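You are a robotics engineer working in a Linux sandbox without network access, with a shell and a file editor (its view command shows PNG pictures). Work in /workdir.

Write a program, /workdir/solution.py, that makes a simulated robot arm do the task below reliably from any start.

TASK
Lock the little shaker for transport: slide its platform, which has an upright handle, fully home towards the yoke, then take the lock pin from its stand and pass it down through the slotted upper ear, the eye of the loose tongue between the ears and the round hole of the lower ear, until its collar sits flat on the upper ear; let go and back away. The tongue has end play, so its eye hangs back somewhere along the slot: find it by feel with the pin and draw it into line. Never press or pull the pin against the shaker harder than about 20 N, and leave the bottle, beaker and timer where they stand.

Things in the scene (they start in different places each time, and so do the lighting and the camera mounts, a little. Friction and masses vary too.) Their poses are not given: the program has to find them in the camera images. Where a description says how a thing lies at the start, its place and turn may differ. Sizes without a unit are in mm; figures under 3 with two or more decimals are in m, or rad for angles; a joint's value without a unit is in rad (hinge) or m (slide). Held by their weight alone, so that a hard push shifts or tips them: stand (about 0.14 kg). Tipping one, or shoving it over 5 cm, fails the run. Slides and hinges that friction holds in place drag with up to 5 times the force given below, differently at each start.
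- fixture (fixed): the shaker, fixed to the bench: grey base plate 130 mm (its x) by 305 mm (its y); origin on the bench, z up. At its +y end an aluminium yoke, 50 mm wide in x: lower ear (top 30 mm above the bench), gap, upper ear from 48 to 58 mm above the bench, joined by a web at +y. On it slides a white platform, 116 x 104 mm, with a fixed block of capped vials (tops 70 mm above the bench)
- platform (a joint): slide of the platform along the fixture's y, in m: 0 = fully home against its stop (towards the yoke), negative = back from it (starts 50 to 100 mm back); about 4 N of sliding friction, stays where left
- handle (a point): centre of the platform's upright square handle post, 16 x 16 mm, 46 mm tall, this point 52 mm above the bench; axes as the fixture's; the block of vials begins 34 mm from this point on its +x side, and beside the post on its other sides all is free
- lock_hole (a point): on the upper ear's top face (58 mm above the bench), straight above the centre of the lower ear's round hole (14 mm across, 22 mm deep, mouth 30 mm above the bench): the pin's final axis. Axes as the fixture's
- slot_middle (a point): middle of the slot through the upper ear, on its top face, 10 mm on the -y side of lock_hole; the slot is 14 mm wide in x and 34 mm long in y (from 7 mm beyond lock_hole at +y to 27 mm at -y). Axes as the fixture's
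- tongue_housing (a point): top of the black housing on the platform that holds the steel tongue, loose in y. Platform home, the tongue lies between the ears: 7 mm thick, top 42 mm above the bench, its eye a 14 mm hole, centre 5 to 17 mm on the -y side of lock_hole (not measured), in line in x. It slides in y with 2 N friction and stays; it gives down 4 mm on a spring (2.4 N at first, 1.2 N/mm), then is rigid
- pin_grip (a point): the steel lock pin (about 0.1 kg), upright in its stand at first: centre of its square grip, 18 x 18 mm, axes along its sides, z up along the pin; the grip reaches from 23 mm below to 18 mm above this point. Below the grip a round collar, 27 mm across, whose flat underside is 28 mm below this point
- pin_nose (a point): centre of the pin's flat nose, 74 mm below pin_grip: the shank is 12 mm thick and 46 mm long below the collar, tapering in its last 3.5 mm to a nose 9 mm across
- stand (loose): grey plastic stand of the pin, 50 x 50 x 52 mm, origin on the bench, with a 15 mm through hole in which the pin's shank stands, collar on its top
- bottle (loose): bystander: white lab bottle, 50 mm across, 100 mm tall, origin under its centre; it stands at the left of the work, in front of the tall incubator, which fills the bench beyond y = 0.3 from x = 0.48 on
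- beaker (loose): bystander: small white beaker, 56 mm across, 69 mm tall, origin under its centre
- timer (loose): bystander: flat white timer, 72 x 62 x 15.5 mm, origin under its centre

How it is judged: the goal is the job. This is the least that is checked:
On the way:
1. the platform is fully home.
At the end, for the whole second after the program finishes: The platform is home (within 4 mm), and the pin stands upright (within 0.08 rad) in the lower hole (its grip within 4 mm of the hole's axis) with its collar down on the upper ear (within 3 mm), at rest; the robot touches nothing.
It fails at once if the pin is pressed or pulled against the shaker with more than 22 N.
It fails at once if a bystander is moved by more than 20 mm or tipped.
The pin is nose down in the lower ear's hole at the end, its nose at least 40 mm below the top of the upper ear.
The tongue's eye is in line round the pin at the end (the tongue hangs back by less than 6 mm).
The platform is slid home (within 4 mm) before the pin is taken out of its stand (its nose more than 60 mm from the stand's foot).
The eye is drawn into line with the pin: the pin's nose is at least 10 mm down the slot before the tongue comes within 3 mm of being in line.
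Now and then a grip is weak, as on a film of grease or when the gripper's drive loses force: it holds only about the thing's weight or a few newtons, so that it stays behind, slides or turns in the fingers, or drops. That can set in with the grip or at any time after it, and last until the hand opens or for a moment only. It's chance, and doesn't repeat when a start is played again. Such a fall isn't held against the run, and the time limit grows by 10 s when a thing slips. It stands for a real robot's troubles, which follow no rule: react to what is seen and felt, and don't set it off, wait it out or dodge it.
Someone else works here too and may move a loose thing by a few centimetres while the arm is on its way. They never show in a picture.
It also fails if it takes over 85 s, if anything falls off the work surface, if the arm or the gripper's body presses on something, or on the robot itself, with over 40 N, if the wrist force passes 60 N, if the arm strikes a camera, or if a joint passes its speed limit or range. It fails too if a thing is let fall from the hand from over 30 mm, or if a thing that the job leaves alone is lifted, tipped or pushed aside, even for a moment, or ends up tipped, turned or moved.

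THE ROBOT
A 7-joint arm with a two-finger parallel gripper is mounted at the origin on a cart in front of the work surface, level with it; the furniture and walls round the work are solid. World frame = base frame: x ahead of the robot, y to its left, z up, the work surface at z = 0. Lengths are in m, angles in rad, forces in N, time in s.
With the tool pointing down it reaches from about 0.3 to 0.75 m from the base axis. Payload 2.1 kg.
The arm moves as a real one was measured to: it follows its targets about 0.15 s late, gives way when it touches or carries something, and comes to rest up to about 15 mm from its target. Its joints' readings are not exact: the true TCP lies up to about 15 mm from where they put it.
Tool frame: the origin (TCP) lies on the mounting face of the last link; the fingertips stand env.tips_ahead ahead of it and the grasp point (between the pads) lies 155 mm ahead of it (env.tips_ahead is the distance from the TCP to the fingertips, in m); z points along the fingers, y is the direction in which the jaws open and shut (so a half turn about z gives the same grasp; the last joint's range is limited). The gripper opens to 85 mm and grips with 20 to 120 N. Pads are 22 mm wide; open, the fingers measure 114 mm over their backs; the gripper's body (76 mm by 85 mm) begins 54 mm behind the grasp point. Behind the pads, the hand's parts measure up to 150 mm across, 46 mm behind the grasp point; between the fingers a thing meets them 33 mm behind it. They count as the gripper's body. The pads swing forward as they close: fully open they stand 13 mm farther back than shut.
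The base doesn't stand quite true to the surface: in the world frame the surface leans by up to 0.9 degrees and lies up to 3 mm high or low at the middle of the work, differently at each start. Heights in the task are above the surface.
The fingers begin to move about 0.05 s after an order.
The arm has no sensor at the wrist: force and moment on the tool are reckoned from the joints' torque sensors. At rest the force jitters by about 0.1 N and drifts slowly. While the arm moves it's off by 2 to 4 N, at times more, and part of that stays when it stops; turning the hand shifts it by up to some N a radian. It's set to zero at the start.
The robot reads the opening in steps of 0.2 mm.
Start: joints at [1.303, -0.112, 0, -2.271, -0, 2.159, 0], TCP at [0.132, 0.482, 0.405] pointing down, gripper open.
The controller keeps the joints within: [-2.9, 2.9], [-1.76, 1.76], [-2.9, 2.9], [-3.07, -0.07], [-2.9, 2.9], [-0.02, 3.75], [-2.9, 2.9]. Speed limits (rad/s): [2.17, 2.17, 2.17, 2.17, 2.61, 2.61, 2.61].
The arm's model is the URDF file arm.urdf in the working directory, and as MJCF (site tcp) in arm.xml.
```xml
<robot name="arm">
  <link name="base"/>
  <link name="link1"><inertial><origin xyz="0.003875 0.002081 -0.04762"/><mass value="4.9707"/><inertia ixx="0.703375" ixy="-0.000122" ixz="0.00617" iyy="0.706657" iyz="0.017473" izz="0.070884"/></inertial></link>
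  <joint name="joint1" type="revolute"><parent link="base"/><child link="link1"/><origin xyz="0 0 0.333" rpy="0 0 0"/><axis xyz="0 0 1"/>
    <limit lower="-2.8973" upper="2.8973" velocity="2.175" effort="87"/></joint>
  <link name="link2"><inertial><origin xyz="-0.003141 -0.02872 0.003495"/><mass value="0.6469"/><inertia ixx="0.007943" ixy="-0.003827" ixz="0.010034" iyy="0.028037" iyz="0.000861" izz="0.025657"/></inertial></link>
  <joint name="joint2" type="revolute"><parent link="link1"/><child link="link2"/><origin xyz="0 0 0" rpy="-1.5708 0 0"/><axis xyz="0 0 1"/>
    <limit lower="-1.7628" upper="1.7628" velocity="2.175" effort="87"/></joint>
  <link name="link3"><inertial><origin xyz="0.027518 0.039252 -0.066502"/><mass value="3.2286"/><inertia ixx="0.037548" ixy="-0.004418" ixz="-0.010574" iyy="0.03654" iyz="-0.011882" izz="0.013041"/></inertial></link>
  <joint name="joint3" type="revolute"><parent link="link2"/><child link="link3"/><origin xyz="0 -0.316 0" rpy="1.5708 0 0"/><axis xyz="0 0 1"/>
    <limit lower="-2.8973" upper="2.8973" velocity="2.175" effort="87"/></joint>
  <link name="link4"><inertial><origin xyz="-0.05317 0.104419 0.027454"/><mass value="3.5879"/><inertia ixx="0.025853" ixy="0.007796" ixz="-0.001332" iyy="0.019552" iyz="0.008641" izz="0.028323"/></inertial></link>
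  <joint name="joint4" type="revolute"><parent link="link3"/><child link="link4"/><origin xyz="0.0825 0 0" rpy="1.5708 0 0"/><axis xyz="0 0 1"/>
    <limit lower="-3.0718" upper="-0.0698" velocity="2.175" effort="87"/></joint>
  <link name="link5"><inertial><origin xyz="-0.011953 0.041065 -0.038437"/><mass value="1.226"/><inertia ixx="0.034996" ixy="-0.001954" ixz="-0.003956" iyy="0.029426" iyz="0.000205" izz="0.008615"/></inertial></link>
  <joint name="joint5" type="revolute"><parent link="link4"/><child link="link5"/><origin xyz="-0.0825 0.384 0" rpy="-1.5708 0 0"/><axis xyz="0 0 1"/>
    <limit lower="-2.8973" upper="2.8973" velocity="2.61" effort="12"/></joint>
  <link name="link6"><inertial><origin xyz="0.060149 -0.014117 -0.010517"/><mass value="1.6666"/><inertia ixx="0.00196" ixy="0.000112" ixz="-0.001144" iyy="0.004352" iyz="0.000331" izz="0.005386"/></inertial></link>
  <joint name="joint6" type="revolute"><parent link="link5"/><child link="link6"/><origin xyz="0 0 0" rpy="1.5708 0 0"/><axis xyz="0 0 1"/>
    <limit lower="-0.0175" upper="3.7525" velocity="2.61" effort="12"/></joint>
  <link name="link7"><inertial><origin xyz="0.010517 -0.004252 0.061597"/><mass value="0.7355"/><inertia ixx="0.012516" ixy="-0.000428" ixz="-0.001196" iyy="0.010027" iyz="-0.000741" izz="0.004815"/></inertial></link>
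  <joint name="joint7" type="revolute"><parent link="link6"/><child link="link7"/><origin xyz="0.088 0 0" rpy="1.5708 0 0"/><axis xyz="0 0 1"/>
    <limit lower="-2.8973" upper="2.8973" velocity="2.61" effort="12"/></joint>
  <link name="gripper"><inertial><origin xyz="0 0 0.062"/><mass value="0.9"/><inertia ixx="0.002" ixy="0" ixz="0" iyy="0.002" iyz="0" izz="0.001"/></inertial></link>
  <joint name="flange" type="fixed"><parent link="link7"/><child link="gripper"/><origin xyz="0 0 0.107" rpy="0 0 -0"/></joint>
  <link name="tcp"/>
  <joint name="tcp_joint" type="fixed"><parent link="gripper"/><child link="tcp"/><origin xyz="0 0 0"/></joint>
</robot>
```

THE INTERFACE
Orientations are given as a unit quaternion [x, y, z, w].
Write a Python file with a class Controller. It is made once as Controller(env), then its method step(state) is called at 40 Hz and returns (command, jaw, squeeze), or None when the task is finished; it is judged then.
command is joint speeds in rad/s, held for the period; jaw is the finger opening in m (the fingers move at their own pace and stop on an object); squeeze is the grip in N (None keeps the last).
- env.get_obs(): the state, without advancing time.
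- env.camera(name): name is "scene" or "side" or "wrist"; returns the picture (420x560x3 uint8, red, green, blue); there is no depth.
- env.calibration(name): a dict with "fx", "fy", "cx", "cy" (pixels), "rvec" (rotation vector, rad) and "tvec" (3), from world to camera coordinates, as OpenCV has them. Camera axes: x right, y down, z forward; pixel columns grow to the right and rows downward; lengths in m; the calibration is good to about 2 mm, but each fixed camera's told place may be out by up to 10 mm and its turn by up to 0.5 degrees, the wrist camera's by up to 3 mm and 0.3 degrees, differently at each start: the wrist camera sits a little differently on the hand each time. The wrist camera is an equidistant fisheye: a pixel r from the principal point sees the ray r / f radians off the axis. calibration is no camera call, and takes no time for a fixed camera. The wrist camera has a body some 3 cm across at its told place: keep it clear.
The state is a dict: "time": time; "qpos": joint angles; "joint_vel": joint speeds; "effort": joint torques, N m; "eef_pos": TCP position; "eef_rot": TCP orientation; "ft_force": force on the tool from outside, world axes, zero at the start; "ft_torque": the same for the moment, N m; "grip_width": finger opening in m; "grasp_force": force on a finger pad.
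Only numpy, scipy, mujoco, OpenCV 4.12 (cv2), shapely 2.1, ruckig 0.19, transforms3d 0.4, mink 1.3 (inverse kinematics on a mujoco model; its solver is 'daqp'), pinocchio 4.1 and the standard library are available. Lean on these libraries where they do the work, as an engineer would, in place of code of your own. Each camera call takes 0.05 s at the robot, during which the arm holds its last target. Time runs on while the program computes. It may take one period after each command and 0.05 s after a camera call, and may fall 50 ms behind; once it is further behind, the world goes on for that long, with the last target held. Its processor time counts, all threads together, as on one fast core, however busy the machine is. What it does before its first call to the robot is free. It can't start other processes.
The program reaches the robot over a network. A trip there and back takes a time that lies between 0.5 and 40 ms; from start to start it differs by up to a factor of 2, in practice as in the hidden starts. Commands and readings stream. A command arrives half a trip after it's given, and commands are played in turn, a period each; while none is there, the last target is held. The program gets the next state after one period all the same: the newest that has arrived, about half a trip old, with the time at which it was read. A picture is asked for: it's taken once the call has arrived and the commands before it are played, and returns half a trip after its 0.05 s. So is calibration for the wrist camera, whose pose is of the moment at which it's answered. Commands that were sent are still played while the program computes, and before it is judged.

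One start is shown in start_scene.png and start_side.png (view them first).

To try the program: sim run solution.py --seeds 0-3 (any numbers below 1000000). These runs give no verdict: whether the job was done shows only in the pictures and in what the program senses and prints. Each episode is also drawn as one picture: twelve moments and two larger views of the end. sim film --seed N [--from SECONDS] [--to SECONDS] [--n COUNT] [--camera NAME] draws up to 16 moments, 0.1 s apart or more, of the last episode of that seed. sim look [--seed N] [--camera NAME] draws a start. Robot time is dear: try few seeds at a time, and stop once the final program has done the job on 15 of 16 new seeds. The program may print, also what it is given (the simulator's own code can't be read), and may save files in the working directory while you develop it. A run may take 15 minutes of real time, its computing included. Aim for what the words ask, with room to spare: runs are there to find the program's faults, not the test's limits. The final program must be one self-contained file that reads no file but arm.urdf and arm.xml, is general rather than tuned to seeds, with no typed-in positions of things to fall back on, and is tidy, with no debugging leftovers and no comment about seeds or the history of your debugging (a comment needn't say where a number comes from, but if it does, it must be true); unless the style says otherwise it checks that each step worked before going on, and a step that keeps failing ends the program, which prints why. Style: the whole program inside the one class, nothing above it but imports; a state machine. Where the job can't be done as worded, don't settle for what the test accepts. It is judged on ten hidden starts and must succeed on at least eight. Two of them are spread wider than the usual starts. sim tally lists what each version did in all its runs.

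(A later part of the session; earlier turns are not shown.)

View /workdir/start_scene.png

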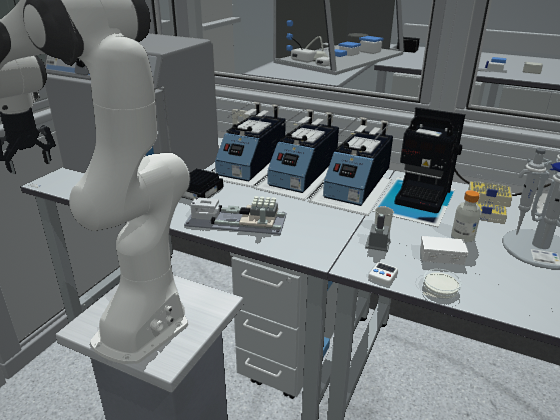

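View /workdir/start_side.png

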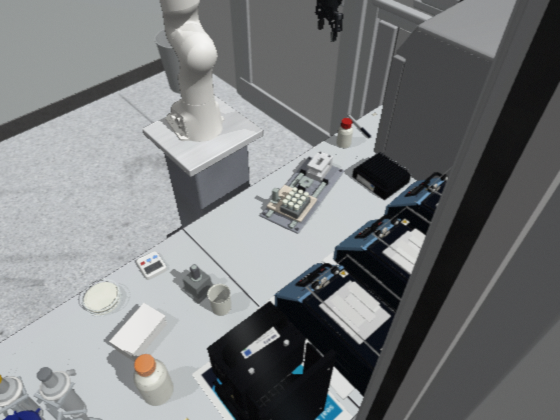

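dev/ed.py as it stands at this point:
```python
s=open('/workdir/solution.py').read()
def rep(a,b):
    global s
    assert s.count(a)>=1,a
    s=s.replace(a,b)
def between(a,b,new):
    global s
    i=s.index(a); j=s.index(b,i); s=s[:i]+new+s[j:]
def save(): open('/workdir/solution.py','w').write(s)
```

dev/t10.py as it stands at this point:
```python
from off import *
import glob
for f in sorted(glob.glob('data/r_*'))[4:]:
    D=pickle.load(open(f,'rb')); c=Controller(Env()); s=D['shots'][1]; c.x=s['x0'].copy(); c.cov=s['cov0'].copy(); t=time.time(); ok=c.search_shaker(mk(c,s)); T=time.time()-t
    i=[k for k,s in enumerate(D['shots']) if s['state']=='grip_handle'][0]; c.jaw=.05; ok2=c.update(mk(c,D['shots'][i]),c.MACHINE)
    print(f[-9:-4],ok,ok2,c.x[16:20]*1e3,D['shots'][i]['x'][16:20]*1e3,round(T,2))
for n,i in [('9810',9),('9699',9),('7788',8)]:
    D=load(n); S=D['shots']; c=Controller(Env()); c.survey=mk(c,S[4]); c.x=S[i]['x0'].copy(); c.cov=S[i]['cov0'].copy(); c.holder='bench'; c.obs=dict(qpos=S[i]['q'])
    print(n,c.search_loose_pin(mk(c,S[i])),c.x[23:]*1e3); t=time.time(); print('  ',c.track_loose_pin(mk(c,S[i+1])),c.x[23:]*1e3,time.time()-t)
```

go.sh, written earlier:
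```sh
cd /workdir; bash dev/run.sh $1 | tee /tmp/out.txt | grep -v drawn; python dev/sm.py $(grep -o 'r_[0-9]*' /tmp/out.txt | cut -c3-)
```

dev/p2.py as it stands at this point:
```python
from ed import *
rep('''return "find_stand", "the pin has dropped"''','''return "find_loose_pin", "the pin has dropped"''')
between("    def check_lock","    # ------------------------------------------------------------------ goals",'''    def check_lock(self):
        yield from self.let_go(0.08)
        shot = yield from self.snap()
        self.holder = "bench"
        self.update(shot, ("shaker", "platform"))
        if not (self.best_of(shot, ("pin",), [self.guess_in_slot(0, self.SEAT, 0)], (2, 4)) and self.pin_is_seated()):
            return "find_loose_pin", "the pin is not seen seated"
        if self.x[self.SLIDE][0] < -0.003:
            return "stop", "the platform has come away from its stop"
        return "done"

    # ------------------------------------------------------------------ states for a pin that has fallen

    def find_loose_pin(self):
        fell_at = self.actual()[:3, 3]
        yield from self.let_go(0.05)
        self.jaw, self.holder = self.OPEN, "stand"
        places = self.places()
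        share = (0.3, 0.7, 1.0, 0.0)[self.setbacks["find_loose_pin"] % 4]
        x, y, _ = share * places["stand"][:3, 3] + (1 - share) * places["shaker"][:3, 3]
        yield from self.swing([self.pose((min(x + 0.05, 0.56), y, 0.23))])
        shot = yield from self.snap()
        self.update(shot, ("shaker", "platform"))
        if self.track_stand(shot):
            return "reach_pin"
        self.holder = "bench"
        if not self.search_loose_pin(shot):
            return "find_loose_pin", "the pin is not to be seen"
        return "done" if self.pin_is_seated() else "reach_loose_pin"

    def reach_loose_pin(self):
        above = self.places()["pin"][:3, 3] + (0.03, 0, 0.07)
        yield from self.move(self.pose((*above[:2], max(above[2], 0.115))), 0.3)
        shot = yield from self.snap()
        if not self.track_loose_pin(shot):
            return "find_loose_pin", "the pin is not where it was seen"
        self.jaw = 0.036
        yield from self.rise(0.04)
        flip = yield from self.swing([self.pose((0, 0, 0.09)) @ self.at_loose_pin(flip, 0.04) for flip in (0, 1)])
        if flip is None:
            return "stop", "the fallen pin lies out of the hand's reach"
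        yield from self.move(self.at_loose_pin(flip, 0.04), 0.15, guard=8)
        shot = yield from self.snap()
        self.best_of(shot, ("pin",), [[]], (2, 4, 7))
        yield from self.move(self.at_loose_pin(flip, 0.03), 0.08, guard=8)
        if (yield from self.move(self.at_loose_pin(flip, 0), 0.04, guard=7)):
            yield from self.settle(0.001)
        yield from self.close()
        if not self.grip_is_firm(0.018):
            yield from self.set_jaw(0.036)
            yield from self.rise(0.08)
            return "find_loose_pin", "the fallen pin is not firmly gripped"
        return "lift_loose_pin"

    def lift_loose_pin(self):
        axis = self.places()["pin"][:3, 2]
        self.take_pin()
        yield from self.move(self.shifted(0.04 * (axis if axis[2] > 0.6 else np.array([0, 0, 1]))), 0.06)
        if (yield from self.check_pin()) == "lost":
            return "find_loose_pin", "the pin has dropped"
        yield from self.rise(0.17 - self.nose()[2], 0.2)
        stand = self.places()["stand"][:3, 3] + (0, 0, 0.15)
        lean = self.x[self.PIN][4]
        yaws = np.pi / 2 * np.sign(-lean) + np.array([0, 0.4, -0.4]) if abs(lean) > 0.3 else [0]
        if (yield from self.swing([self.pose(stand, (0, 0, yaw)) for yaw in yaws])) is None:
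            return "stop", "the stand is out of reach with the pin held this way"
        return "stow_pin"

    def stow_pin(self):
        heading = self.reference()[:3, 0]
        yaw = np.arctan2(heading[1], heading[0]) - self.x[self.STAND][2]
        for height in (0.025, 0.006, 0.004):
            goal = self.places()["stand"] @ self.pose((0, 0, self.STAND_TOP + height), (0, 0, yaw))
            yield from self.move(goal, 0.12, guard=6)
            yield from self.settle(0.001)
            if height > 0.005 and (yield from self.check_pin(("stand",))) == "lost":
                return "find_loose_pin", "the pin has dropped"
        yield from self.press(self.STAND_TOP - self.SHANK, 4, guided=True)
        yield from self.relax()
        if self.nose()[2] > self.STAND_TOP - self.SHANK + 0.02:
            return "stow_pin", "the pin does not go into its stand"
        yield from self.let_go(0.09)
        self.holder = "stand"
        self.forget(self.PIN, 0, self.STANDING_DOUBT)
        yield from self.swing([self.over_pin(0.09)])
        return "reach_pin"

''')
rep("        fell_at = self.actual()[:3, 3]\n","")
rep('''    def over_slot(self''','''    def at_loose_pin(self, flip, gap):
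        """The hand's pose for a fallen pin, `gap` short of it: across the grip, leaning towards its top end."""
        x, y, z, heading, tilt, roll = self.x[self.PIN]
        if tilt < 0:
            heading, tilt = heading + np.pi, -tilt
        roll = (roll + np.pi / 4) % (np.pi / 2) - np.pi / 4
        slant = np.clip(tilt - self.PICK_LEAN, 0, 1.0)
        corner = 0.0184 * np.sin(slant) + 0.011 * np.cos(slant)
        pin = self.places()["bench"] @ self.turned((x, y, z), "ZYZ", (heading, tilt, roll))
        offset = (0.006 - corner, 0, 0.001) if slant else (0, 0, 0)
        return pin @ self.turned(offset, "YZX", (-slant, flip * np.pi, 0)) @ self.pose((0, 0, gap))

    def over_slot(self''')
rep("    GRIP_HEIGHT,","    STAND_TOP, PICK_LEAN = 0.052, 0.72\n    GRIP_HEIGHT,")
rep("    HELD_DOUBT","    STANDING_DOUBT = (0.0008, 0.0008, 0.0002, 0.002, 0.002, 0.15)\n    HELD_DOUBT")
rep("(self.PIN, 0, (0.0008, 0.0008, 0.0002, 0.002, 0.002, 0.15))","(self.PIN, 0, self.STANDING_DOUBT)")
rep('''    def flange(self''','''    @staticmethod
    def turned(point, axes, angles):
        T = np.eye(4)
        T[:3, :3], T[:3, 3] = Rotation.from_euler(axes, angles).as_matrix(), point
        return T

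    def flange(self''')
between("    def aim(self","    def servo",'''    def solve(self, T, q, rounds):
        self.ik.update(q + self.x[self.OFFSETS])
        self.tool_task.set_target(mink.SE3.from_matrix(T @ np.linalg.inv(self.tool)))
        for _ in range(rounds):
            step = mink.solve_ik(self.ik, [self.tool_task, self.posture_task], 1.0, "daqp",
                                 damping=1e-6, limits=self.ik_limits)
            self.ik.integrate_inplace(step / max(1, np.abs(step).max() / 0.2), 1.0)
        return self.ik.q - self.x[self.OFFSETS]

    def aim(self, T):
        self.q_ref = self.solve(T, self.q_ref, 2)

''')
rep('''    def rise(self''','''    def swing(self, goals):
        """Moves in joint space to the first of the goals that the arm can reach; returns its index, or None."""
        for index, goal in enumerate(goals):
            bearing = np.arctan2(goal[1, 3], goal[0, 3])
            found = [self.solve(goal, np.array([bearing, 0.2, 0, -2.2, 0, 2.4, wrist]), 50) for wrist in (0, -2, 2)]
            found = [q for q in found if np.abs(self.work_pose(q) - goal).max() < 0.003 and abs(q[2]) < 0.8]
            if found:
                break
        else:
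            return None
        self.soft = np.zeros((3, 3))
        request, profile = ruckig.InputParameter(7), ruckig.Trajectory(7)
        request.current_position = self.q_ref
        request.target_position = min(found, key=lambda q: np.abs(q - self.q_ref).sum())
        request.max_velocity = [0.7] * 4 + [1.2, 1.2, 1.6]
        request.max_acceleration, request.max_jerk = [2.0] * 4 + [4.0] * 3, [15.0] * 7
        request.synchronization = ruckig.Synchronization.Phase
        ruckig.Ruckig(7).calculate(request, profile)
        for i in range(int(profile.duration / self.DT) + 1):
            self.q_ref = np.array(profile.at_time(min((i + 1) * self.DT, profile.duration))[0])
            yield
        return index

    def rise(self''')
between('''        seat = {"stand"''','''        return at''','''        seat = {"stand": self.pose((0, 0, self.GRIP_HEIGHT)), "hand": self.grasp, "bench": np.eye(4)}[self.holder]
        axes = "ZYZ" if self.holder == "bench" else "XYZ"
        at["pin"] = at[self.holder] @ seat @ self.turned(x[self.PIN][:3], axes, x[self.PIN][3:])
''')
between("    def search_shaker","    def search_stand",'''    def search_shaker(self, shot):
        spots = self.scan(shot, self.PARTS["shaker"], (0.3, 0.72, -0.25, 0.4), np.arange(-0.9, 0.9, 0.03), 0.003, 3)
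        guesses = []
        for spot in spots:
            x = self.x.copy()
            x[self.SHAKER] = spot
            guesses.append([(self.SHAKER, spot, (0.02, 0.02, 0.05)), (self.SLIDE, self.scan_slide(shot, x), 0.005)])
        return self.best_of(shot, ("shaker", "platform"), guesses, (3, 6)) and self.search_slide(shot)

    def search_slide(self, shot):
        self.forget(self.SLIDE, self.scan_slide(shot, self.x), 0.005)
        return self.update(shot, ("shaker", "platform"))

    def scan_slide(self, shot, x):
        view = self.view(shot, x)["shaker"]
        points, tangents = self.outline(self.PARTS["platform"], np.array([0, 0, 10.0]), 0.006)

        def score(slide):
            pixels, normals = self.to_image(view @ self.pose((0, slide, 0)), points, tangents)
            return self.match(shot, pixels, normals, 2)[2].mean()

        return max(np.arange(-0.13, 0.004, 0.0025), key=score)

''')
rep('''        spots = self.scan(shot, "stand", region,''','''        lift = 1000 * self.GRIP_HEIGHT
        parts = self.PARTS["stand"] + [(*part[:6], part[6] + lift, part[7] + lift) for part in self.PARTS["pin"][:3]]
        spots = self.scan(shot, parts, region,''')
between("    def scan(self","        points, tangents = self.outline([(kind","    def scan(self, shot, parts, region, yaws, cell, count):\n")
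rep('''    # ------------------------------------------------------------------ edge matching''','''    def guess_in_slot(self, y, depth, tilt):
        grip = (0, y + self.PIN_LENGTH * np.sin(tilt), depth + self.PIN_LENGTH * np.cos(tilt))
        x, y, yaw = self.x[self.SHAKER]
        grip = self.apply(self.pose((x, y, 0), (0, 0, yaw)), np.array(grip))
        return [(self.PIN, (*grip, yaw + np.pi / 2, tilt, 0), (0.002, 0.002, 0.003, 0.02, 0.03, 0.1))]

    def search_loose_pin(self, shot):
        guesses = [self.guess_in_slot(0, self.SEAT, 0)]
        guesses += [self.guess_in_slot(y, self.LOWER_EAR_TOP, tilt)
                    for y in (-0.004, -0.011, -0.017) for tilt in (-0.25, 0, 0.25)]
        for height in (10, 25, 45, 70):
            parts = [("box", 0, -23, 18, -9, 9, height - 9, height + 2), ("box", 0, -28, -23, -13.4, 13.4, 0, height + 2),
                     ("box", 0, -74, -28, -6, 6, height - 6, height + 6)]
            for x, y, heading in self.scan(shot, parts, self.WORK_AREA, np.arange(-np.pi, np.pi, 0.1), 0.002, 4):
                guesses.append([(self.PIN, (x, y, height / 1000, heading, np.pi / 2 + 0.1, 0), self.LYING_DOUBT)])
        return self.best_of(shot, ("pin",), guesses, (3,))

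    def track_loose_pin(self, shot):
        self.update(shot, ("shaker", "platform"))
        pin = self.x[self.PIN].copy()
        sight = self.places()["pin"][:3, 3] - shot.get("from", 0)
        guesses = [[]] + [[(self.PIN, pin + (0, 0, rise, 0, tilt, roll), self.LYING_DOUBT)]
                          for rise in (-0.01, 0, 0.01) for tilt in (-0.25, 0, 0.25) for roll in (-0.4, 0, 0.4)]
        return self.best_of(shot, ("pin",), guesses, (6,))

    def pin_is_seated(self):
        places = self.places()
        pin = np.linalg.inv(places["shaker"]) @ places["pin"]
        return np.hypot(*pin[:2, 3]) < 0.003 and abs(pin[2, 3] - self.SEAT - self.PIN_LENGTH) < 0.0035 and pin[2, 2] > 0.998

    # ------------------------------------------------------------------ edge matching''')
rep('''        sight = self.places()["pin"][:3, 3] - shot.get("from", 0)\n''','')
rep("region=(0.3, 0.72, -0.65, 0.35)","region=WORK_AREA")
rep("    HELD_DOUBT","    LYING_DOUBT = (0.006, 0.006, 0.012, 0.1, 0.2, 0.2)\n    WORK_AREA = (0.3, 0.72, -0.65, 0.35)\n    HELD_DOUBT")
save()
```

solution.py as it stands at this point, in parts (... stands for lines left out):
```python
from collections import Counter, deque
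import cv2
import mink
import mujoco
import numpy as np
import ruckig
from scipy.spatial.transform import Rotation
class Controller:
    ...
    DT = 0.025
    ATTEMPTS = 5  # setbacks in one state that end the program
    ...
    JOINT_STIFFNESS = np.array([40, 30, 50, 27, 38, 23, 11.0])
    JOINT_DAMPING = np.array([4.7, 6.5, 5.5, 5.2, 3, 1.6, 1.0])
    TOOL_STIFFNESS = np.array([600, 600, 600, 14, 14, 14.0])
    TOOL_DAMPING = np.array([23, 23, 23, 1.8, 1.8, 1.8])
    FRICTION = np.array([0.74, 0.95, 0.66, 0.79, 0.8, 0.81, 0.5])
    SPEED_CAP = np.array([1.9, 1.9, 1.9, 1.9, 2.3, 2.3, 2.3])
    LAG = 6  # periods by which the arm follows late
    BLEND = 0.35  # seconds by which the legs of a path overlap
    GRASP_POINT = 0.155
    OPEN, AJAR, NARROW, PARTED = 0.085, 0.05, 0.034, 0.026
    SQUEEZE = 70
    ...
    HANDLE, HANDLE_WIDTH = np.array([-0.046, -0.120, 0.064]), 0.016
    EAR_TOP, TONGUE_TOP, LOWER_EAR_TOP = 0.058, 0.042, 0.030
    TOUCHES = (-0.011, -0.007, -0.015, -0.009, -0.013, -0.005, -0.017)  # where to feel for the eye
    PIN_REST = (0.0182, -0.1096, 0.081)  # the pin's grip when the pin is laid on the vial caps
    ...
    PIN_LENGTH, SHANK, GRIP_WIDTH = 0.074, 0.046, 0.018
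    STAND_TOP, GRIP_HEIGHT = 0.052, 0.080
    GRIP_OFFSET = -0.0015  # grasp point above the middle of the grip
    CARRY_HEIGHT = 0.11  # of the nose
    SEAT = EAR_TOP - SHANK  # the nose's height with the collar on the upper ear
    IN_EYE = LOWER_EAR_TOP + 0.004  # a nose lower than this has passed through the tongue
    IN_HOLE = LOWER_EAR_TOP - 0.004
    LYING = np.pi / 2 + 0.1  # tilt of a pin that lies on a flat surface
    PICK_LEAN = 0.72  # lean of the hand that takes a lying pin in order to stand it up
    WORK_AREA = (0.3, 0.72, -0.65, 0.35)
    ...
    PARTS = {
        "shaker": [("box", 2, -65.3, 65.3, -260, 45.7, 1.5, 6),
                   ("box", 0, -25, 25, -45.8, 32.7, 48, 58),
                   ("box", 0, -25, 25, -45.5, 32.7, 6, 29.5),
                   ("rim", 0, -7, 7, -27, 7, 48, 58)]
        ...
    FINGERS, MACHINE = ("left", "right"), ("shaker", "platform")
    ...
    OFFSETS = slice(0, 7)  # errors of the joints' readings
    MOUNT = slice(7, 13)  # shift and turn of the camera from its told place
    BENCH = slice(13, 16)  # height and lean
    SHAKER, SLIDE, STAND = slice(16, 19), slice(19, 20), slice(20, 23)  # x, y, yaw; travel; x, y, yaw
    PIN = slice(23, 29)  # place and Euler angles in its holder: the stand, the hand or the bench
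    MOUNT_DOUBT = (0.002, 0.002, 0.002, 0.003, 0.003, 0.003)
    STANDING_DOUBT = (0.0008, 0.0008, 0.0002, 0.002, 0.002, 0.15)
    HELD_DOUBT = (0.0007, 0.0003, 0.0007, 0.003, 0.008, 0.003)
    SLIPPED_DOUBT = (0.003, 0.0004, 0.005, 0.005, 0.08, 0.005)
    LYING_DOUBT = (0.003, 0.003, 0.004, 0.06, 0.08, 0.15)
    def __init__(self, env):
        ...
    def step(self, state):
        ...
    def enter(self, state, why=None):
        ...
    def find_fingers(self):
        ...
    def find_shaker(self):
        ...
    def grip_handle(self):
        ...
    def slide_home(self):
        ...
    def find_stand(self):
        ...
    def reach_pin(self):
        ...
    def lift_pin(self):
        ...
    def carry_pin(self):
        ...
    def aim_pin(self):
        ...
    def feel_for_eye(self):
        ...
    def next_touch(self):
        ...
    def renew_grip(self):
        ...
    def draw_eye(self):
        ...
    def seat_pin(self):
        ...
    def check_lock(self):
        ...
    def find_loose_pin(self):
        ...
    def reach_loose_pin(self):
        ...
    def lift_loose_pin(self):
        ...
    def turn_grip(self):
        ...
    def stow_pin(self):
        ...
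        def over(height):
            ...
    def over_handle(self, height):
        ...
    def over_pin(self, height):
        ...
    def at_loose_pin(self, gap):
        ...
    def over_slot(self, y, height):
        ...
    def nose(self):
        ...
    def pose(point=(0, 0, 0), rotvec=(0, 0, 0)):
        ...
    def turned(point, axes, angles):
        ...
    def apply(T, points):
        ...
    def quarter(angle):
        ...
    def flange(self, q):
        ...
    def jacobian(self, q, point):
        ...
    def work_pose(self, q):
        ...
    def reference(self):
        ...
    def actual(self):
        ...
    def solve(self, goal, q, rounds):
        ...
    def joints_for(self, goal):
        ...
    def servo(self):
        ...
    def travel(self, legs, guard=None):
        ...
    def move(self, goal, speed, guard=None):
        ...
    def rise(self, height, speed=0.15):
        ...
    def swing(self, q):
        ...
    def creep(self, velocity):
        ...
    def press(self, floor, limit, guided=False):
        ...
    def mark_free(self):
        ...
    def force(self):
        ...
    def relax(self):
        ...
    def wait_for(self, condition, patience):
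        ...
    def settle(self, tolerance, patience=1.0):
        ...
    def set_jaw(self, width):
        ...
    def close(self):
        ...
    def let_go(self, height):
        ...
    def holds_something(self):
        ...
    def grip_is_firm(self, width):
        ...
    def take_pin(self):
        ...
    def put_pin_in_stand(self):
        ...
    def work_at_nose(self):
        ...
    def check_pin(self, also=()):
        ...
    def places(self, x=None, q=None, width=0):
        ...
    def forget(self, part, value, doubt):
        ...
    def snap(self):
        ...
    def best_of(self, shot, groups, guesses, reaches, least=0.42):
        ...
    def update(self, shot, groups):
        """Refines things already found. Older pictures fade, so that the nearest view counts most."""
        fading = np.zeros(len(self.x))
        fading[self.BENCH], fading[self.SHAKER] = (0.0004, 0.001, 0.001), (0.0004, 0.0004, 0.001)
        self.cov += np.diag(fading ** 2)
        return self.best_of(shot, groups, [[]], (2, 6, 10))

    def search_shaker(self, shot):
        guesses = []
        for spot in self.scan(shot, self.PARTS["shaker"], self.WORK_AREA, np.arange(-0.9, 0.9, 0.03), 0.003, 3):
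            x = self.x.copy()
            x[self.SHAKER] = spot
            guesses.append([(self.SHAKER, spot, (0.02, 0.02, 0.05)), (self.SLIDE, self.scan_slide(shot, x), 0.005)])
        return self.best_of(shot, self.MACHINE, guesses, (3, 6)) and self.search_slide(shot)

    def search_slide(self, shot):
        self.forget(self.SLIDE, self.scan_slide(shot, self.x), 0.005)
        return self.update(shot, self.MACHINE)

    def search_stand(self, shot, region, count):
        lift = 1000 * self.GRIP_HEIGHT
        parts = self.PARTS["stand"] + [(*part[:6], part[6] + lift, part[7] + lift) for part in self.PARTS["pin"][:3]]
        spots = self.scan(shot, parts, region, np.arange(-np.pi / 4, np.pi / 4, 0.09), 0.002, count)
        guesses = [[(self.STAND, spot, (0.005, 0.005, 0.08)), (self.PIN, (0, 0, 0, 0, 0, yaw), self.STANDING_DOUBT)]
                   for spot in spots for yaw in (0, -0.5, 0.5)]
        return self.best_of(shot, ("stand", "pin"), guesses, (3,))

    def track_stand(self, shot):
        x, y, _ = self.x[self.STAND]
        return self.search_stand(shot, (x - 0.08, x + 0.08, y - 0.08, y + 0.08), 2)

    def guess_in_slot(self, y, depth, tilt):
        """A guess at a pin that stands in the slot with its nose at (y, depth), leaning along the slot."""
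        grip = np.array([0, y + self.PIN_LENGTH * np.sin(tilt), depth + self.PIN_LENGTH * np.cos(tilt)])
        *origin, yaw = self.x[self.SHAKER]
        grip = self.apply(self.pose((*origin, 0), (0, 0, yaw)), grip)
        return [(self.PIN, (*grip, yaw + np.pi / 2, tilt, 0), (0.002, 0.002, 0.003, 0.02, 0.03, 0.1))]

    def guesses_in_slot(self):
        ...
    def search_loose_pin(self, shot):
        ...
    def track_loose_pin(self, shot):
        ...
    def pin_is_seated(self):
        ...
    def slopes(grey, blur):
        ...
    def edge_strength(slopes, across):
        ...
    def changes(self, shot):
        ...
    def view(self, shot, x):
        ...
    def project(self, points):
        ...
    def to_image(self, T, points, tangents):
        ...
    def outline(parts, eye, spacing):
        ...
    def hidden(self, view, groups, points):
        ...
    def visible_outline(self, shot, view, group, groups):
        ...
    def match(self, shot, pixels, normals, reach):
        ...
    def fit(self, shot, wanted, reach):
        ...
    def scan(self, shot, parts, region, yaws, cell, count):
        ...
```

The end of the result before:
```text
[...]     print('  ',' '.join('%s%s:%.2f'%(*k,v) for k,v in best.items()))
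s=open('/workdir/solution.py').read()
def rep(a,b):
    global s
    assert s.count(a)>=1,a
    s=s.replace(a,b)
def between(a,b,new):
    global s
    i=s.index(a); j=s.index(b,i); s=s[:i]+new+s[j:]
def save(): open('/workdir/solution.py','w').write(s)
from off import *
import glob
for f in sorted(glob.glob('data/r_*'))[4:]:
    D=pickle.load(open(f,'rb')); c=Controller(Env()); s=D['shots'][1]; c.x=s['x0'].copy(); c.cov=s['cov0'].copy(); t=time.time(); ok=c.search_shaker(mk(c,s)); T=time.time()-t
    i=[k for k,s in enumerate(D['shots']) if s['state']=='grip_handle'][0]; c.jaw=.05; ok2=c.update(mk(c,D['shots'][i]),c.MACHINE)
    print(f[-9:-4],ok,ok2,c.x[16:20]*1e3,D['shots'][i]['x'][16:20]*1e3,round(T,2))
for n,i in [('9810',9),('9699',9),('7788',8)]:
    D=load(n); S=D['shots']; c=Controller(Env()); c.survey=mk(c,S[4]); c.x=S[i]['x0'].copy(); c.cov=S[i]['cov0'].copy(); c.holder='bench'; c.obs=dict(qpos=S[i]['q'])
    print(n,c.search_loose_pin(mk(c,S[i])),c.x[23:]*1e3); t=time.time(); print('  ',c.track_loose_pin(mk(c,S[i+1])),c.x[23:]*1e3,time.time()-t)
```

```bash
cd /workdir && cat > dev/p40.py <<'E'
from ed import *
rep('''    def search_stand(self, shot, region, count):''','''    def scan_slide(self, shot, x):
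        """The platform's travel at which its outline lies best on the picture's edges."""
        view = self.view(shot, x)["shaker"]
        points, tangents = self.outline(self.PARTS["platform"], np.array([0, 0, 10.0]), 0.006)

        def score(slide):
            pixels, normals = self.to_image(view @ self.pose((0, slide, 0)), points, tangents)
            return self.match(shot, pixels, normals, 2)[2].mean()

        return max(np.arange(-0.13, 0.004, 0.0025), key=score)

    def search_stand(self, shot, region, count):''')
save()
E
python dev/p40.py
python - <<'E'
import re
s=open('/workdir/solution.py').read()
used=set(re.findall(r'self\.(\w+)',s)); defs=set(re.findall(r'def (\w+)',s))
import solution
C=solution.Controller
print([u for u in used if not hasattr(C,u) and not re.search(r'self\.%s\b[^=\n(]*= '%u,s)])
print([d for d in defs if d not in used and '"%s"'%d not in s])
print([a for a in vars(C) if a.isupper() and a not in used])
E
OMP_NUM_THREADS=1 python dev/t10.py
```

```text
[]
['step', 'over', '__init__', 'score']
[]
53794 True True [ 516.    -5.6 -172.8  -98. ] [ 515.2   -2.7 -168.9  -97.9] 1.57
53907 True True [ 538.5   35.1 -129.3  -66.1] [ 538.2   35.1 -130.   -66. ] 1.51
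54060 True True [479.9  43.6 -83.1 -61.8] [478.6  48.8 -72.4 -61.7] 1.54
54801 True True [ 561.7   40.6 -250.8  -74.8] [ 561.1   41.6 -249.4  -74.8] 1.56
00831 True True [431.7  37.8 172.6 -98.7] [431.5  38.2 173.6 -98.7] 1.48
08032 True True [448.3 110.7 168.3 -55.3] [446.9 113.8 174.8 -55.3] 1.49
88063 True True [ 526.2   98.3 -189.5  -96.3] [ 524.6   98.9 -190.   -96.3] 1.55
89377 True True [ 507.8   67.6 -209.6  -74.1] [ 507.5   63.6 -218.8  -74.1] 1.54
90836 True True [ 568.2    6.3 -142.3  -62.7] [ 567.5    9.8 -135.2  -62.7] 1.58
91370 False False [0. 0. 0. 0.] [ 577.2   30.5 -279.9  -81.3] 1.29
46793 True True [ 526.3  100.4 -186.9  -96.3] [ 525.5  102.5 -181.9  -96.3] 1.52
47083 True True [ 507.1   67.9 -209.4  -74.1] [ 507.9   63.3 -219.5  -74.1] 1.57
47292 False False [0. 0. 0. 0.] [ 578.1   29.5 -276.8  -81.9] 1.27
48427 True True [ 568.3    6.  -142.6  -62.7] [ 568.3    6.1 -142.5  -62.7] 1.49
57257 True True [ 507.8   67.6 -208.3  -74.1] [ 508.7   63.1 -218.1  -74.1] 1.58
57788 True True [ 526.    98.5 -189.6  -96.3] [ 526.    98.5 -189.3  -96.3] 1.55
59699 True True [ 568.4    6.2 -142.5  -62.7] [ 568.4    6.2 -142.4  -62.7] 1.53
59810 False False [0. 0. 0. 0.] [ 578.2   29.5 -276.4  -81.9] 1.31
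9810 True [  577.1   -27.6    54.9 -1681.3  1454.5   -69.2]
   True [  571.7   -36.8    77.7 -1682.9  1261.4    -1.4] 1.134650707244873
9699 True [  590.2   114.9    25.9 -1821.8  1603.5    78. ]
   True [  595.7   129.3    12.4 -1813.2  1681.5    33.1] 1.1340410709381104
7788 True [ 462.  -204.    14.4 1318.5 1647.1  120.3]
   True [ 462.5 -204.    10.3 1305.5 1648.1   30.2] 1.2393934726715088
```

```bash
cd /workdir && cat dev/off.py; cat > dev/t11.py <<'E'
from off import *
D=load('91370'); c=Controller(Env()); s=D['shots'][1]; c.x=s['x0'].copy(); c.cov=s['cov0'].copy(); shot=mk(c,s)
cv2.imwrite('pics/a.png',cv2.resize(s['grey'],None,fx=2,fy=2))
for spot in c.scan(shot, c.PARTS["shaker"], c.WORK_AREA, np.arange(-0.9, 0.9, 0.03), 0.003, 8):
    x=c.x.copy(); x[c.SHAKER]=spot; sl=c.scan_slide(shot,x)
    sv=c.x.copy(),c.cov.copy()
    c.forget(c.SHAKER, spot, (0.02, 0.02, 0.05)); c.forget(c.SLIDE, sl, 0.005)
    print(np.array(spot)*1e3,sl,[(round(r[2],2),r[0][16:20]*1e3) for r in (c.fit(shot,c.MACHINE,k) for k in (3,6))])
    c.x,c.cov=sv
E
OMP_NUM_THREADS=1 python dev/t11.py
```

View /workdir/pics/a.png

```text
import sys,pickle,glob,time,numpy as np,cv2
sys.path.insert(0,'/workdir'); from solution import Controller
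np.set_printoptions(precision=1,suppress=True,linewidth=200)
S0=pickle.load(open('/workdir/data/e1_0_14925.pkl','rb'))['shots'][2]
class Env:
    tips_ahead=.1734
    def get_obs(s): return S0['st']
    def calibration(s,n): return S0['cal']
def mk(c,s):
    g=(s['grey'] if 'grey' in s else cv2.cvtColor(s['img'],cv2.COLOR_RGB2GRAY)).astype('f')
    return dict(grey=g,mask=np.ones_like(g),slopes=c.slopes(g,.7),q=s['q'] if 'q' in s else s['st']['qpos'],width=s['width'] if 'q' in s else s['st']['grip_width'])
def draw(c,sh,groups,k=2):
    im=cv2.cvtColor(cv2.resize((255*(sh['grey']/255)**.7).astype('u1'),None,fx=k,fy=k,interpolation=cv2.INTER_CUBIC),cv2.COLOR_GRAY2BGR); v=c.view(sh,c.x)
    for g in groups:
        P,D=c.visible_outline(sh,v,g,groups)
        if len(P)==0: continue
        uv,n=c.to_image(v[g],P,D); h=c.match(sh,uv,n,.8)[2]
        for p,sc in zip(uv,h): cv2.circle(im,tuple(np.round((p+.5)*k-.5).astype(int)),1,(0,255,0) if sc>.4 else (0,0,255),-1)
    return im
def grid(im,n):
    im=list(im)
    while len(im)%n: im.append(im[0]*0)
    return np.vstack([np.hstack(im[i:i+n]) for i in range(0,len(im),n)])
def load(n): return pickle.load(open(glob.glob(f'/workdir/data/r_*{n}.pkl')[0],'rb'))
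[ 591.   25. -300.] -0.002499999999999891 [(np.float64(0.22), array([ 582.4,   24.9, -288.8,   -2. ])), (np.float64(0.23), array([ 584.3,   24. , -282.3,   -1.9]))]
[ 588.   10. -390.] -0.06499999999999995 [(np.float64(0.22), array([ 582.3,    5.8, -346.5,  -70. ])), (np.float64(0.23), array([ 575.7,   15.5, -332.8,  -79. ]))]
[ 606.   25. -390.] -0.09249999999999997 [(np.float64(0.18), array([ 595.1,   18.2, -351.2,  -89.3])), (np.float64(0.31), array([ 581.3,   26.6, -321.3,  -82.8]))]
[ 573.   28. -270.] -0.08249999999999996 [(np.float64(0.25), array([ 569.1,   33.3, -271.5,  -82.5])), (np.float64(0.21), array([ 595.9,   27.4, -294.8,  -87.9]))]
[ 594.   40. -300.] -0.10749999999999998 [(np.float64(0.21), array([ 579. ,   36.5, -301.9,  -99.4])), (np.float64(0.51), array([ 583. ,   30.5, -267.8,  -81.9]))]
[ 549.   34. -150.] -0.10499999999999998 [(np.float64(0.14), array([ 541.7,   28.3, -128.3, -105.4])), (np.float64(0.15), array([ 549.2,   23.7, -108.3, -109.9]))]
[ 582.   -5. -390.] -0.04999999999999993 [(np.float64(0.22), array([ 575.7,  -10.1, -345.7,  -53.4])), (np.float64(0.21), array([ 576.6,   -9.4, -347.2,  -54.4]))]
[ 600.   55. -300.] -0.03499999999999992 [(np.float64(0.18), array([ 586.9,   48.5, -281.1,  -29.3])), (np.float64(0.18), array([ 588.1,   49.1, -282.1,  -29.1]))]
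```

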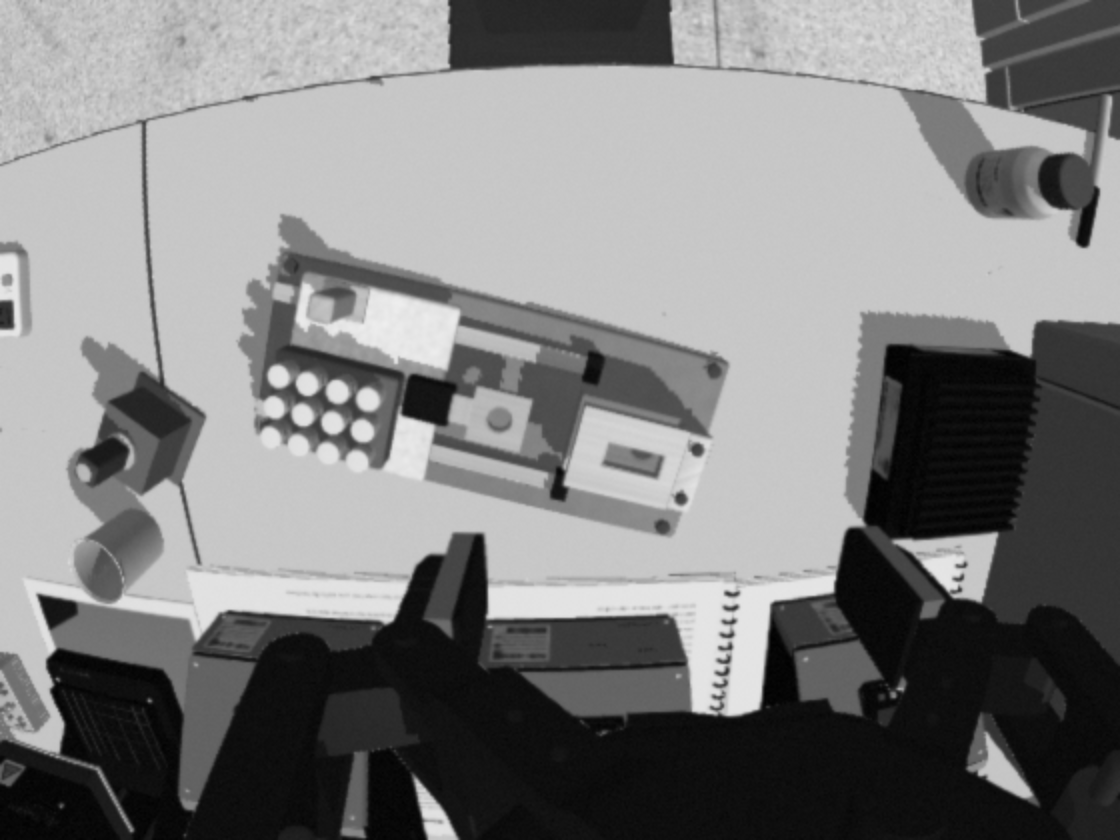

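```bash
cd /workdir && cat > dev/t11.py <<'E'
from off import *
def shift(c,shot,x,group,shifts):
    view = c.view(shot, x)["shaker"]
    points, tangents = c.outline(c.PARTS[group], np.array([0, 0, 10.0]), 0.006)
    def score(s):
        pixels, normals = c.to_image(view @ c.pose((0, s, 0)), points, tangents)
        return c.match(shot, pixels, normals, 2)[2].mean()
    return max(shifts,key=score)
seen=set()
for f in sorted(glob.glob('data/r_*')):
    D=pickle.load(open(f,'rb')); c=Controller(Env()); s=D['shots'][1]
    if len(s['x0'])!=29: continue
    i=[k for k,q in enumerate(D['shots']) if q['state']=='grip_handle'][0]; tr=D['shots'][i]['x'][16:20]*1e3
    k=round(tr[3]); 
    if k in seen: continue
    seen.add(k)
    c.x=s['x0'].copy(); c.cov=s['cov0'].copy(); shot=mk(c,s); print(f,tr); t=time.time()
    sp=c.scan(shot, c.PARTS["platform"], c.WORK_AREA, np.arange(-0.9, 0.9, 0.04), 0.003, 3); print(time.time()-t)
    for spot in sp:
        x=c.x.copy(); x[c.SHAKER]=spot; sl=shift(c,shot,x,'shaker',np.arange(0,.13,.0025))
        sv=c.x.copy(),c.cov.copy()
        spot=np.array(spot)+(-np.sin(spot[2])*sl,np.cos(spot[2])*sl,0)
        c.forget(c.SHAKER, spot, (0.02, 0.02, 0.05)); c.forget(c.SLIDE, -sl, 0.005)
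        print('  ',np.array(spot)*1e3,round(sl*1e3),[(round(float(r[2]),2),r[0][16:20]*1e3) for r in (c.fit(shot,c.MACHINE,k) for k in (3,6))])
        c.x,c.cov=sv
E
OMP_NUM_THREADS=1 python dev/t11.py
```

```text
data/r_15099757.pkl [496.7  11.  283.  -51.7]
0.22459697723388672
   [499.7   5.5 300. ] 55 [(0.7, array([496. ,   9.7, 290.8, -51.8])), (0.7, array([496. ,   9.7, 290.8, -51.8]))]
   [499.7   4.4 300. ] 35 [(0.49, array([495.6,   8.8, 291.8, -32.7])), (0.48, array([495.5,   8.8, 291.8, -32.6]))]
   [494.    2.7 340. ] 75 [(0.5, array([495.3,  10.4, 296.5, -70.3])), (0.5, array([495.3,  10.4, 296.5, -70.3]))]
data/r_15381030.pkl [ 525.5   60.1 -296.8  -69.2]
0.21489262580871582
   [ 534.6   53.1 -260. ] 72 [(0.65, array([ 526.6,   54.6, -267.2,  -68.8])), (0.64, array([ 526.7,   54.6, -267.2,  -68.8]))]
   [ 511.8   59.7 -140. ] 78 [(0.17, array([ 518.6,   61.5, -153.1,  -73.7])), (0.17, array([ 517.3,   61.5, -160.5,  -71.9]))]
   [ 533.1   52.  -260. ] 90 [(0.42, array([ 526.1,   54. , -266.8,  -87. ])), (0.42, array([ 526.1,   54. , -266.8,  -87. ]))]
data/r_15381173.pkl [ 537.2   93.6 -244.8  -83.5]
0.2322251796722412
   [ 543.5   87.  -220. ] 85 [(0.71, array([ 537.1,   85.8, -218.6,  -83.4])), (0.71, array([ 537.2,   85.8, -218.6,  -83.4]))]
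   [ 551.4   85.1 -260. ] 103 [(0.49, array([ 538.6,   82.4, -226.2, -102. ])), (0.49, array([ 538.6,   82.4, -226. , -102. ]))]
   [ 571.5   79.9 -380. ] 85 [(0.17, array([ 575.5,   81.1, -374.9,  -86.9])), (0.18, array([ 579.5,   83.8, -372.1,  -88.9]))]
data/r_15381627.pkl [526.5  -7.4  50.1 -55.4]
0.2513566017150879
   [542.6 -13.6  60. ] 58 [(0.66, array([529. ,  -9.7,  64.5, -55.4])), (0.66, array([529. ,  -9.7,  64.5, -55.4]))]
   [536.3 -15.7 100. ] 38 [(0.47, array([528.4,  -8.2,  71.6, -36.8])), (0.47, array([528.4,  -8.2,  71.6, -36.8]))]
   [521.2 -19.9 180. ] 55 [(0.19, array([520.4, -11.3, 156.3, -56.7])), (0.64, array([526.3,  -5.1,  86.8, -55.4]))]
data/r_15553794.pkl [ 515.2   -2.7 -168.9  -97.9]
0.22985291481018066
   [ 520.2  -11.  -100. ] 103 [(0.71, array([ 517.1,  -10.2, -128.3,  -98.4])), (0.71, array([ 517.2,  -10.4, -128.1,  -98.4]))]
   [ 527.9  -10.8 -140. ] 85 [(0.51, array([ 517.4,  -11.2, -138. ,  -79.3])), (0.51, array([ 517.5,  -11.4, -137.6,  -79.4]))]
   [ 550.7  -19.4 -260. ] 100 [(0.21, array([ 543.9,  -18.4, -246.8,  -97.4])), (0.22, array([ 541. ,  -19.6, -235.7,  -97.5]))]
data/r_15553907.pkl [ 538.2   35.1 -130.   -66. ]
0.25007152557373047
   [ 546.7   26.2 -100. ] 68 [(0.71, array([ 541.5,   27.5, -105. ,  -66.2])), (0.71, array([ 541.5,   27.5, -104.9,  -66.2]))]
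   [523.7  26.5  20. ] 68 [(0.21, array([527.1,  27.7,   7.9, -66.7])), (0.24, array([521.8,  27. , -12.9, -65.3]))]
   [532.  27. -20.] 50 [(0.3, array([529.1,  32.7, -68. , -48.4])), (0.35, array([541. ,  31.8, -87.7, -52.5]))]
data/r_15554060.pkl [478.6  48.8 -72.4 -61.7]
0.2222001552581787
   [484.3  35.5 -20. ] 68 [(0.74, array([484.8,  39.4, -48.3, -61.8])), (0.74, array([484.8,  39.4, -48.3, -61.8]))]
   [ 507.1   32.4 -140. ] 65 [(0.25, array([ 495.6,   31.2, -136.6,  -60.3])), (0.36, array([495. ,  37. , -95. , -62.5]))]
   [492.   35.9 -60. ] 50 [(0.51, array([485. ,  37.1, -56.2, -42.7])), (0.5, array([485. ,  37.1, -56.2, -42.7]))]
data/r_15554801.pkl [ 561.1   41.6 -249.4  -74.8]
0.22662949562072754
   [ 572.5   31.1 -220. ] 80 [(0.7, array([ 567.5,   34.8, -230.5,  -75. ])), (0.7, array([ 567.5,   34.8, -230.5,  -75. ]))]
   [ 573.8   32.6 -220. ] 100 [(0.44, array([ 567.3,   34.6, -228.4,  -93.3])), (0.44, array([ 567.3,   34.6, -228.3,  -93.3]))]
   [ 550.5   36.3 -140. ] 75 [(0.21, array([ 546.1,   32. , -127.7,  -74.6])), (0.22, array([ 558.3,   32.5, -129.5,  -76.3]))]
data/r_15600831.pkl [431.5  38.2 173.6 -98.7]
0.2299959659576416
   [444.1  27.4 180. ] 100 [(0.77, array([435.9,  29.5, 189.9, -98.9])), (0.77, array([435.9,  29.5, 189.9, -98.9]))]
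   [443.8  27.6 180. ] 85 [(0.52, array([436.3,  28.9, 190.8, -80.3])), (0.39, array([436.3,  29. , 190.8, -90.7]))]
   [444.4  28.9 180. ] 65 [(0.42, array([436.3,  29.3, 190.5, -61.3])), (0.42, array([436.3,  29.4, 190.5, -61.3]))]
data/r_15688063.pkl [ 524.6   98.9 -190.   -96.3]
0.21944570541381836
   [ 529.6   91.5 -140. ] 98 [(0.71, array([ 524.2,   97.4, -169.8,  -96.5])), (0.71, array([ 524.2,   97.3, -169.7,  -96.5]))]
   [ 554.8   81.4 -260. ] 92 [(0.25, array([ 543.6,   83.2, -253.4,  -92.3])), (0.25, array([ 546. ,   89.5, -256.3,  -95.7]))]
   [ 530.2   92.2 -140. ] 80 [(0.49, array([ 523.8,   97.9, -170.7,  -77.4])), (0.49, array([ 523.8,   97.9, -170.6,  -77.3]))]
data/r_15689377.pkl [ 507.5   63.6 -218.8  -74.1]
0.23497867584228516
   [ 514.9   56.2 -180. ] 78 [(0.72, array([ 511.5,   59.8, -188.7,  -74.2])), (0.72, array([ 511.5,   59.7, -188.7,  -74.2]))]
   [ 515.    55.5 -180. ] 95 [(0.49, array([ 510.8,   59.8, -189.5,  -92.7])), (0.49, array([ 510.8,   59.9, -189.5,  -92.7]))]
   [ 537.4   49.3 -300. ] 72 [(0.25, array([ 523.4,   47.3, -277.2,  -71.7])), (0.25, array([ 524.3,   47.4, -275.8,  -71.8]))]
data/r_15690836.pkl [ 567.5    9.8 -135.2  -62.7]
0.24896597862243652
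   [ 576.5   -3.3 -100. ] 65 [(0.69, array([ 575. ,   -0.9, -115.1,  -62.6])), (0.69, array([ 575. ,   -0.9, -115.1,  -62.6]))]
   [ 598.6   -7.  -220. ] 62 [(0.21, array([ 582.7,   -7. , -202. ,  -61.3])), (0.54, array([ 582.3,   -5.8, -156.4,  -63.3]))]
   [569.8  -2.6 -60. ] 48 [(0.45, array([ 574.3,    1.4, -106.8,  -43.8])), (0.29, array([ 574.7,    1.4, -106.7,  -48.6]))]
data/r_15691370.pkl [ 577.2   30.5 -279.9  -81.3]
0.2205042839050293
   [ 591.2   23.7 -260. ] 82 [(0.66, array([ 582. ,   28.5, -264.9,  -81.9])), (0.66, array([ 582. ,   28.2, -264.1,  -81.8]))]
   [ 573.2   29.7 -260. ] 82 [(0.25, array([ 568.3,   34. , -266.8,  -82.5])), (0.24, array([ 593.8,   26.7, -276.2,  -87.6]))]
   [ 590.4   25.1 -260. ] 103 [(0.46, array([ 581. ,   27.2, -259.9,  -99.9])), (0.46, array([ 581.2,   27.7, -261.3, -100.1]))]
data/r_15947292.pkl [ 578.1   29.5 -276.8  -81.9]
0.22614645957946777
   [ 591.2   23.7 -260. ] 82 [(0.66, array([ 582. ,   28.4, -264.8,  -81.9])), (0.66, array([ 581.9,   28.1, -264. ,  -81.8]))]
   [ 573.2   29.7 -260. ] 82 [(0.24, array([ 567.9,   33.5, -265.1,  -82.3])), (0.24, array([ 594. ,   26.9, -277.1,  -87.6]))]
   [ 590.4   25.1 -260. ] 103 [(0.46, array([ 581. ,   27.2, -260. ,  -99.9])), (0.46, array([ 581.2,   27.6, -261.3, -100.1]))]
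```

```bash
cd /workdir && cat > dev/p41.py <<'E'
from ed import *
between('    def search_shaker(self, shot):','    def search_stand(self','''    def search_shaker(self, shot):
        """Finds the platform by its pattern of vial caps, then the rest of the shaker along the slide."""
        guesses = []
        for x, y, yaw in self.scan(shot, self.PARTS["platform"], self.WORK_AREA, np.arange(-0.9, 0.9, 0.04), 0.003, 3):
            trial = self.x.copy()
            trial[self.SHAKER] = x, y, yaw
            back = self.scan_slide(self.view(shot, trial)["shaker"], shot, "shaker", np.arange(0, 0.13, 0.0025))
            guesses.append([(self.SHAKER, (x - back * np.sin(yaw), y + back * np.cos(yaw), yaw), (0.02, 0.02, 0.05)),
                            (self.SLIDE, -back, 0.005)])
        return self.best_of(shot, self.MACHINE, guesses, (3, 6), 0.5)

    def search_slide(self, shot):
        slide = self.scan_slide(self.view(shot, self.x)["shaker"], shot, "platform", -np.arange(0, 0.13, 0.0025))
        self.forget(self.SLIDE, slide, 0.005)
        return self.update(shot, self.MACHINE)

    def scan_slide(self, frame, shot, group, shifts):
        """The shift along the frame's y at which the group's outline lies best on the picture's edges."""
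        points, tangents = self.outline(self.PARTS[group], np.array([0, 0, 10.0]), 0.006)

        def score(shift):
            pixels, normals = self.to_image(frame @ self.pose((0, shift, 0)), points, tangents)
            return self.match(shot, pixels, normals, 2)[2].mean()

        return max(shifts, key=score)

''')
save()
E
python dev/p41.py; OMP_NUM_THREADS=1 python dev/t10.py | head -8; bash dev/go.sh 14-17
```

```text
53794 True True [ 515.4   -2.9 -167.2  -98. ] [ 515.2   -2.7 -168.9  -97.9] 0.94
53907 True True [ 538.4   34.1 -130.3  -66.1] [ 538.2   35.1 -130.   -66. ] 0.9
54060 True True [479.2  45.6 -77.1 -61.8] [478.6  48.8 -72.4 -61.7] 0.96
54801 True True [ 561.5   39.8 -251.3  -74.8] [ 561.1   41.6 -249.4  -74.8] 0.92
00831 True True [431.9  35.9 168.4 -98.7] [431.5  38.2 173.6 -98.7] 0.9
08032 True True [447.5 111.6 171.3 -55.3] [446.9 113.8 174.8 -55.3] 0.91
88063 True True [ 525.1  100.3 -185.   -96.3] [ 524.6   98.9 -190.   -96.3] 0.9
89377 True True [ 508.5   62.7 -218.7  -74.1] [ 507.5   63.6 -218.8  -74.1] 0.89
seed 14: ran (43.1 s, 3.36 s of it while the program computed)
  peaks (forces smoothed over 0.04 s; joint_speed as a share of its limit): {'wrist_N': 20.03, 'joint_speed': 0.56}
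  printed:
    data/r_16707616.pkl
    The shaker is locked.
seed 15: ran (38.23 s, 3.26 s of it while the program computed)
  peaks (forces smoothed over 0.04 s; joint_speed as a share of its limit): {'wrist_N': 15.89, 'joint_speed': 0.56}
  printed:
    data/r_16708778.pkl
    The shaker is locked.
seed 16: ran (38.11 s, 3.36 s of it while the program computed)
  peaks (forces smoothed over 0.04 s; joint_speed as a share of its limit): {'wrist_N': 14.16, 'joint_speed': 0.56}
  printed:
    data/r_16707053.pkl
    The shaker is locked.
seed 17: ran (39.47 s, 3.52 s of it while the program computed)
  peaks (forces smoothed over 0.04 s; joint_speed as a share of its limit): {'wrist_N': 16.39, 'joint_speed': 0.56}
  printed:
    data/r_16707564.pkl
    The shaker is locked.
4 run
== 16707616 T=41.5
  9.5   stop nose [ -45.  -119.1   64.2] F [  6.7 -17.3  -4.5]
  27.5   stop nose [  0.5 -10.6  36.8] F [ 0.2 -0.7  7.2]
  30.7   stop nose [ 0.1 -6.7 37.3] F [-1.8  0.1  7. ]
  34.3   stop nose [  0.3 -14.9  31.9] F [-0.2 -1.5  1.7]
  37.3   stop nose [ 0.4 -0.2 31.6] F [ 1.4 -2.5  0.8]
  39.2   stop nose [ 0.8 -0.1 12. ] F [-2.1  0.   7. ]
  peak pin F 9.1 final [0.5] [ 439.8  132.4   86.7 1785.9   -0.3    5.5]
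   0le:0.43 1sh:0.72 2sh:0.57 3sh:0.62 4sh:0.69 4st:0.64 5st:0.69 6st:0.68 7pi:0.45 8sh:0.74 8pi:0.55 9sh:0.72 9pi:0.61 10pi:0.55 11pi:0.54 12pi:0.46 13pi:0.49 14sh:0.72 14pi:0.55
== 16708778 T=36.6
  9.5   stop nose [ -45.9 -119.4   64.7] F [ -3.2 -14.9   0.4]
  27.4   stop nose [  0.6 -10.9  37.2] F [-1.6 -0.3  7.1]
  30.6   stop nose [-0.  -7.1 31.7] F [0.5 1.1 1.3]
  32.4   stop nose [ 0.5 -0.1 31.7] F [ 0.6 -1.3  1.2]
  34.5   stop nose [ 1.1 -0.2 11.3] F [-2.2 -0.4  7.3]
  peak pin F 8.9 final [0.4] [ 521.9   70.2   86.1 1296.9   -5.4    9. ]
   0le:0.47 1sh:0.72 2sh:0.61 3sh:0.65 4sh:0.75 4st:0.63 5st:0.76 6st:0.72 7pi:0.52 8sh:0.73 8pi:0.64 9sh:0.72 9pi:0.58 10pi:0.53 11pi:0.47 12pi:0.54 13sh:0.72 13pi:0.62
== 16707053 T=36.5
  10.3   stop nose [ -45.5 -118.7   64.1] F [ -0.  -13.1  -0.6]
  29.7   stop nose [  0.3 -10.9  31.7] F [-0.4  0.1  0.4]
  32.2   stop nose [ 0.5 -0.2 31.6] F [ 0.6 -3.2  0.1]
  34.4   stop nose [ 0.9 -0.  11.1] F [-2.8 -0.5  7.1]
  peak pin F 8.8 final [0.5] [ 538.8   96.1   85.8 1488.5   -4.7   47.8]
   0le:0.42 1sh:0.68 2sh:0.59 3sh:0.62 4sh:0.69 4st:0.66 5st:0.68 6st:0.69 7st:0.66 8pi:0.47 9sh:0.70 9pi:0.55 10sh:0.68 10pi:0.55 11pi:0.48 12pi:0.50 13sh:0.69 13pi:0.58
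== 16707564 T=37.9
  9.5   stop nose [ -45.3 -119.4   64.6] F [ -3.5 -13.8   3.5]
  28.5   stop nose [  0.6 -10.8  36.6] F [-1.8  0.4  7. ]
  31.7   stop nose [ 0.  -7.2 31.8] F [-0.5 -0.3 -0.6]
  33.6   stop nose [ 0.6 -0.2 31.9] F [ 0.  -3.4 -0. ]
  35.7   stop nose [ 1.5 -0.3 11.4] F [-1.8  1.3  7. ]
  peak pin F 9.0 final [0.5] [ 545.2   74.8   85.  1495.5   -3.8   29.6]
   0le:0.48 1sh:0.70 2sh:0.60 3sh:0.62 4sh:0.68 4st:0.67 5st:0.72 6st:0.75 7st:0.71 8pi:0.57 9sh:0.70 9pi:0.66 10sh:0.68 10pi:0.64 11pi:0.59 12pi:0.53 13pi:0.56 14sh:0.69 14pi:0.58
```

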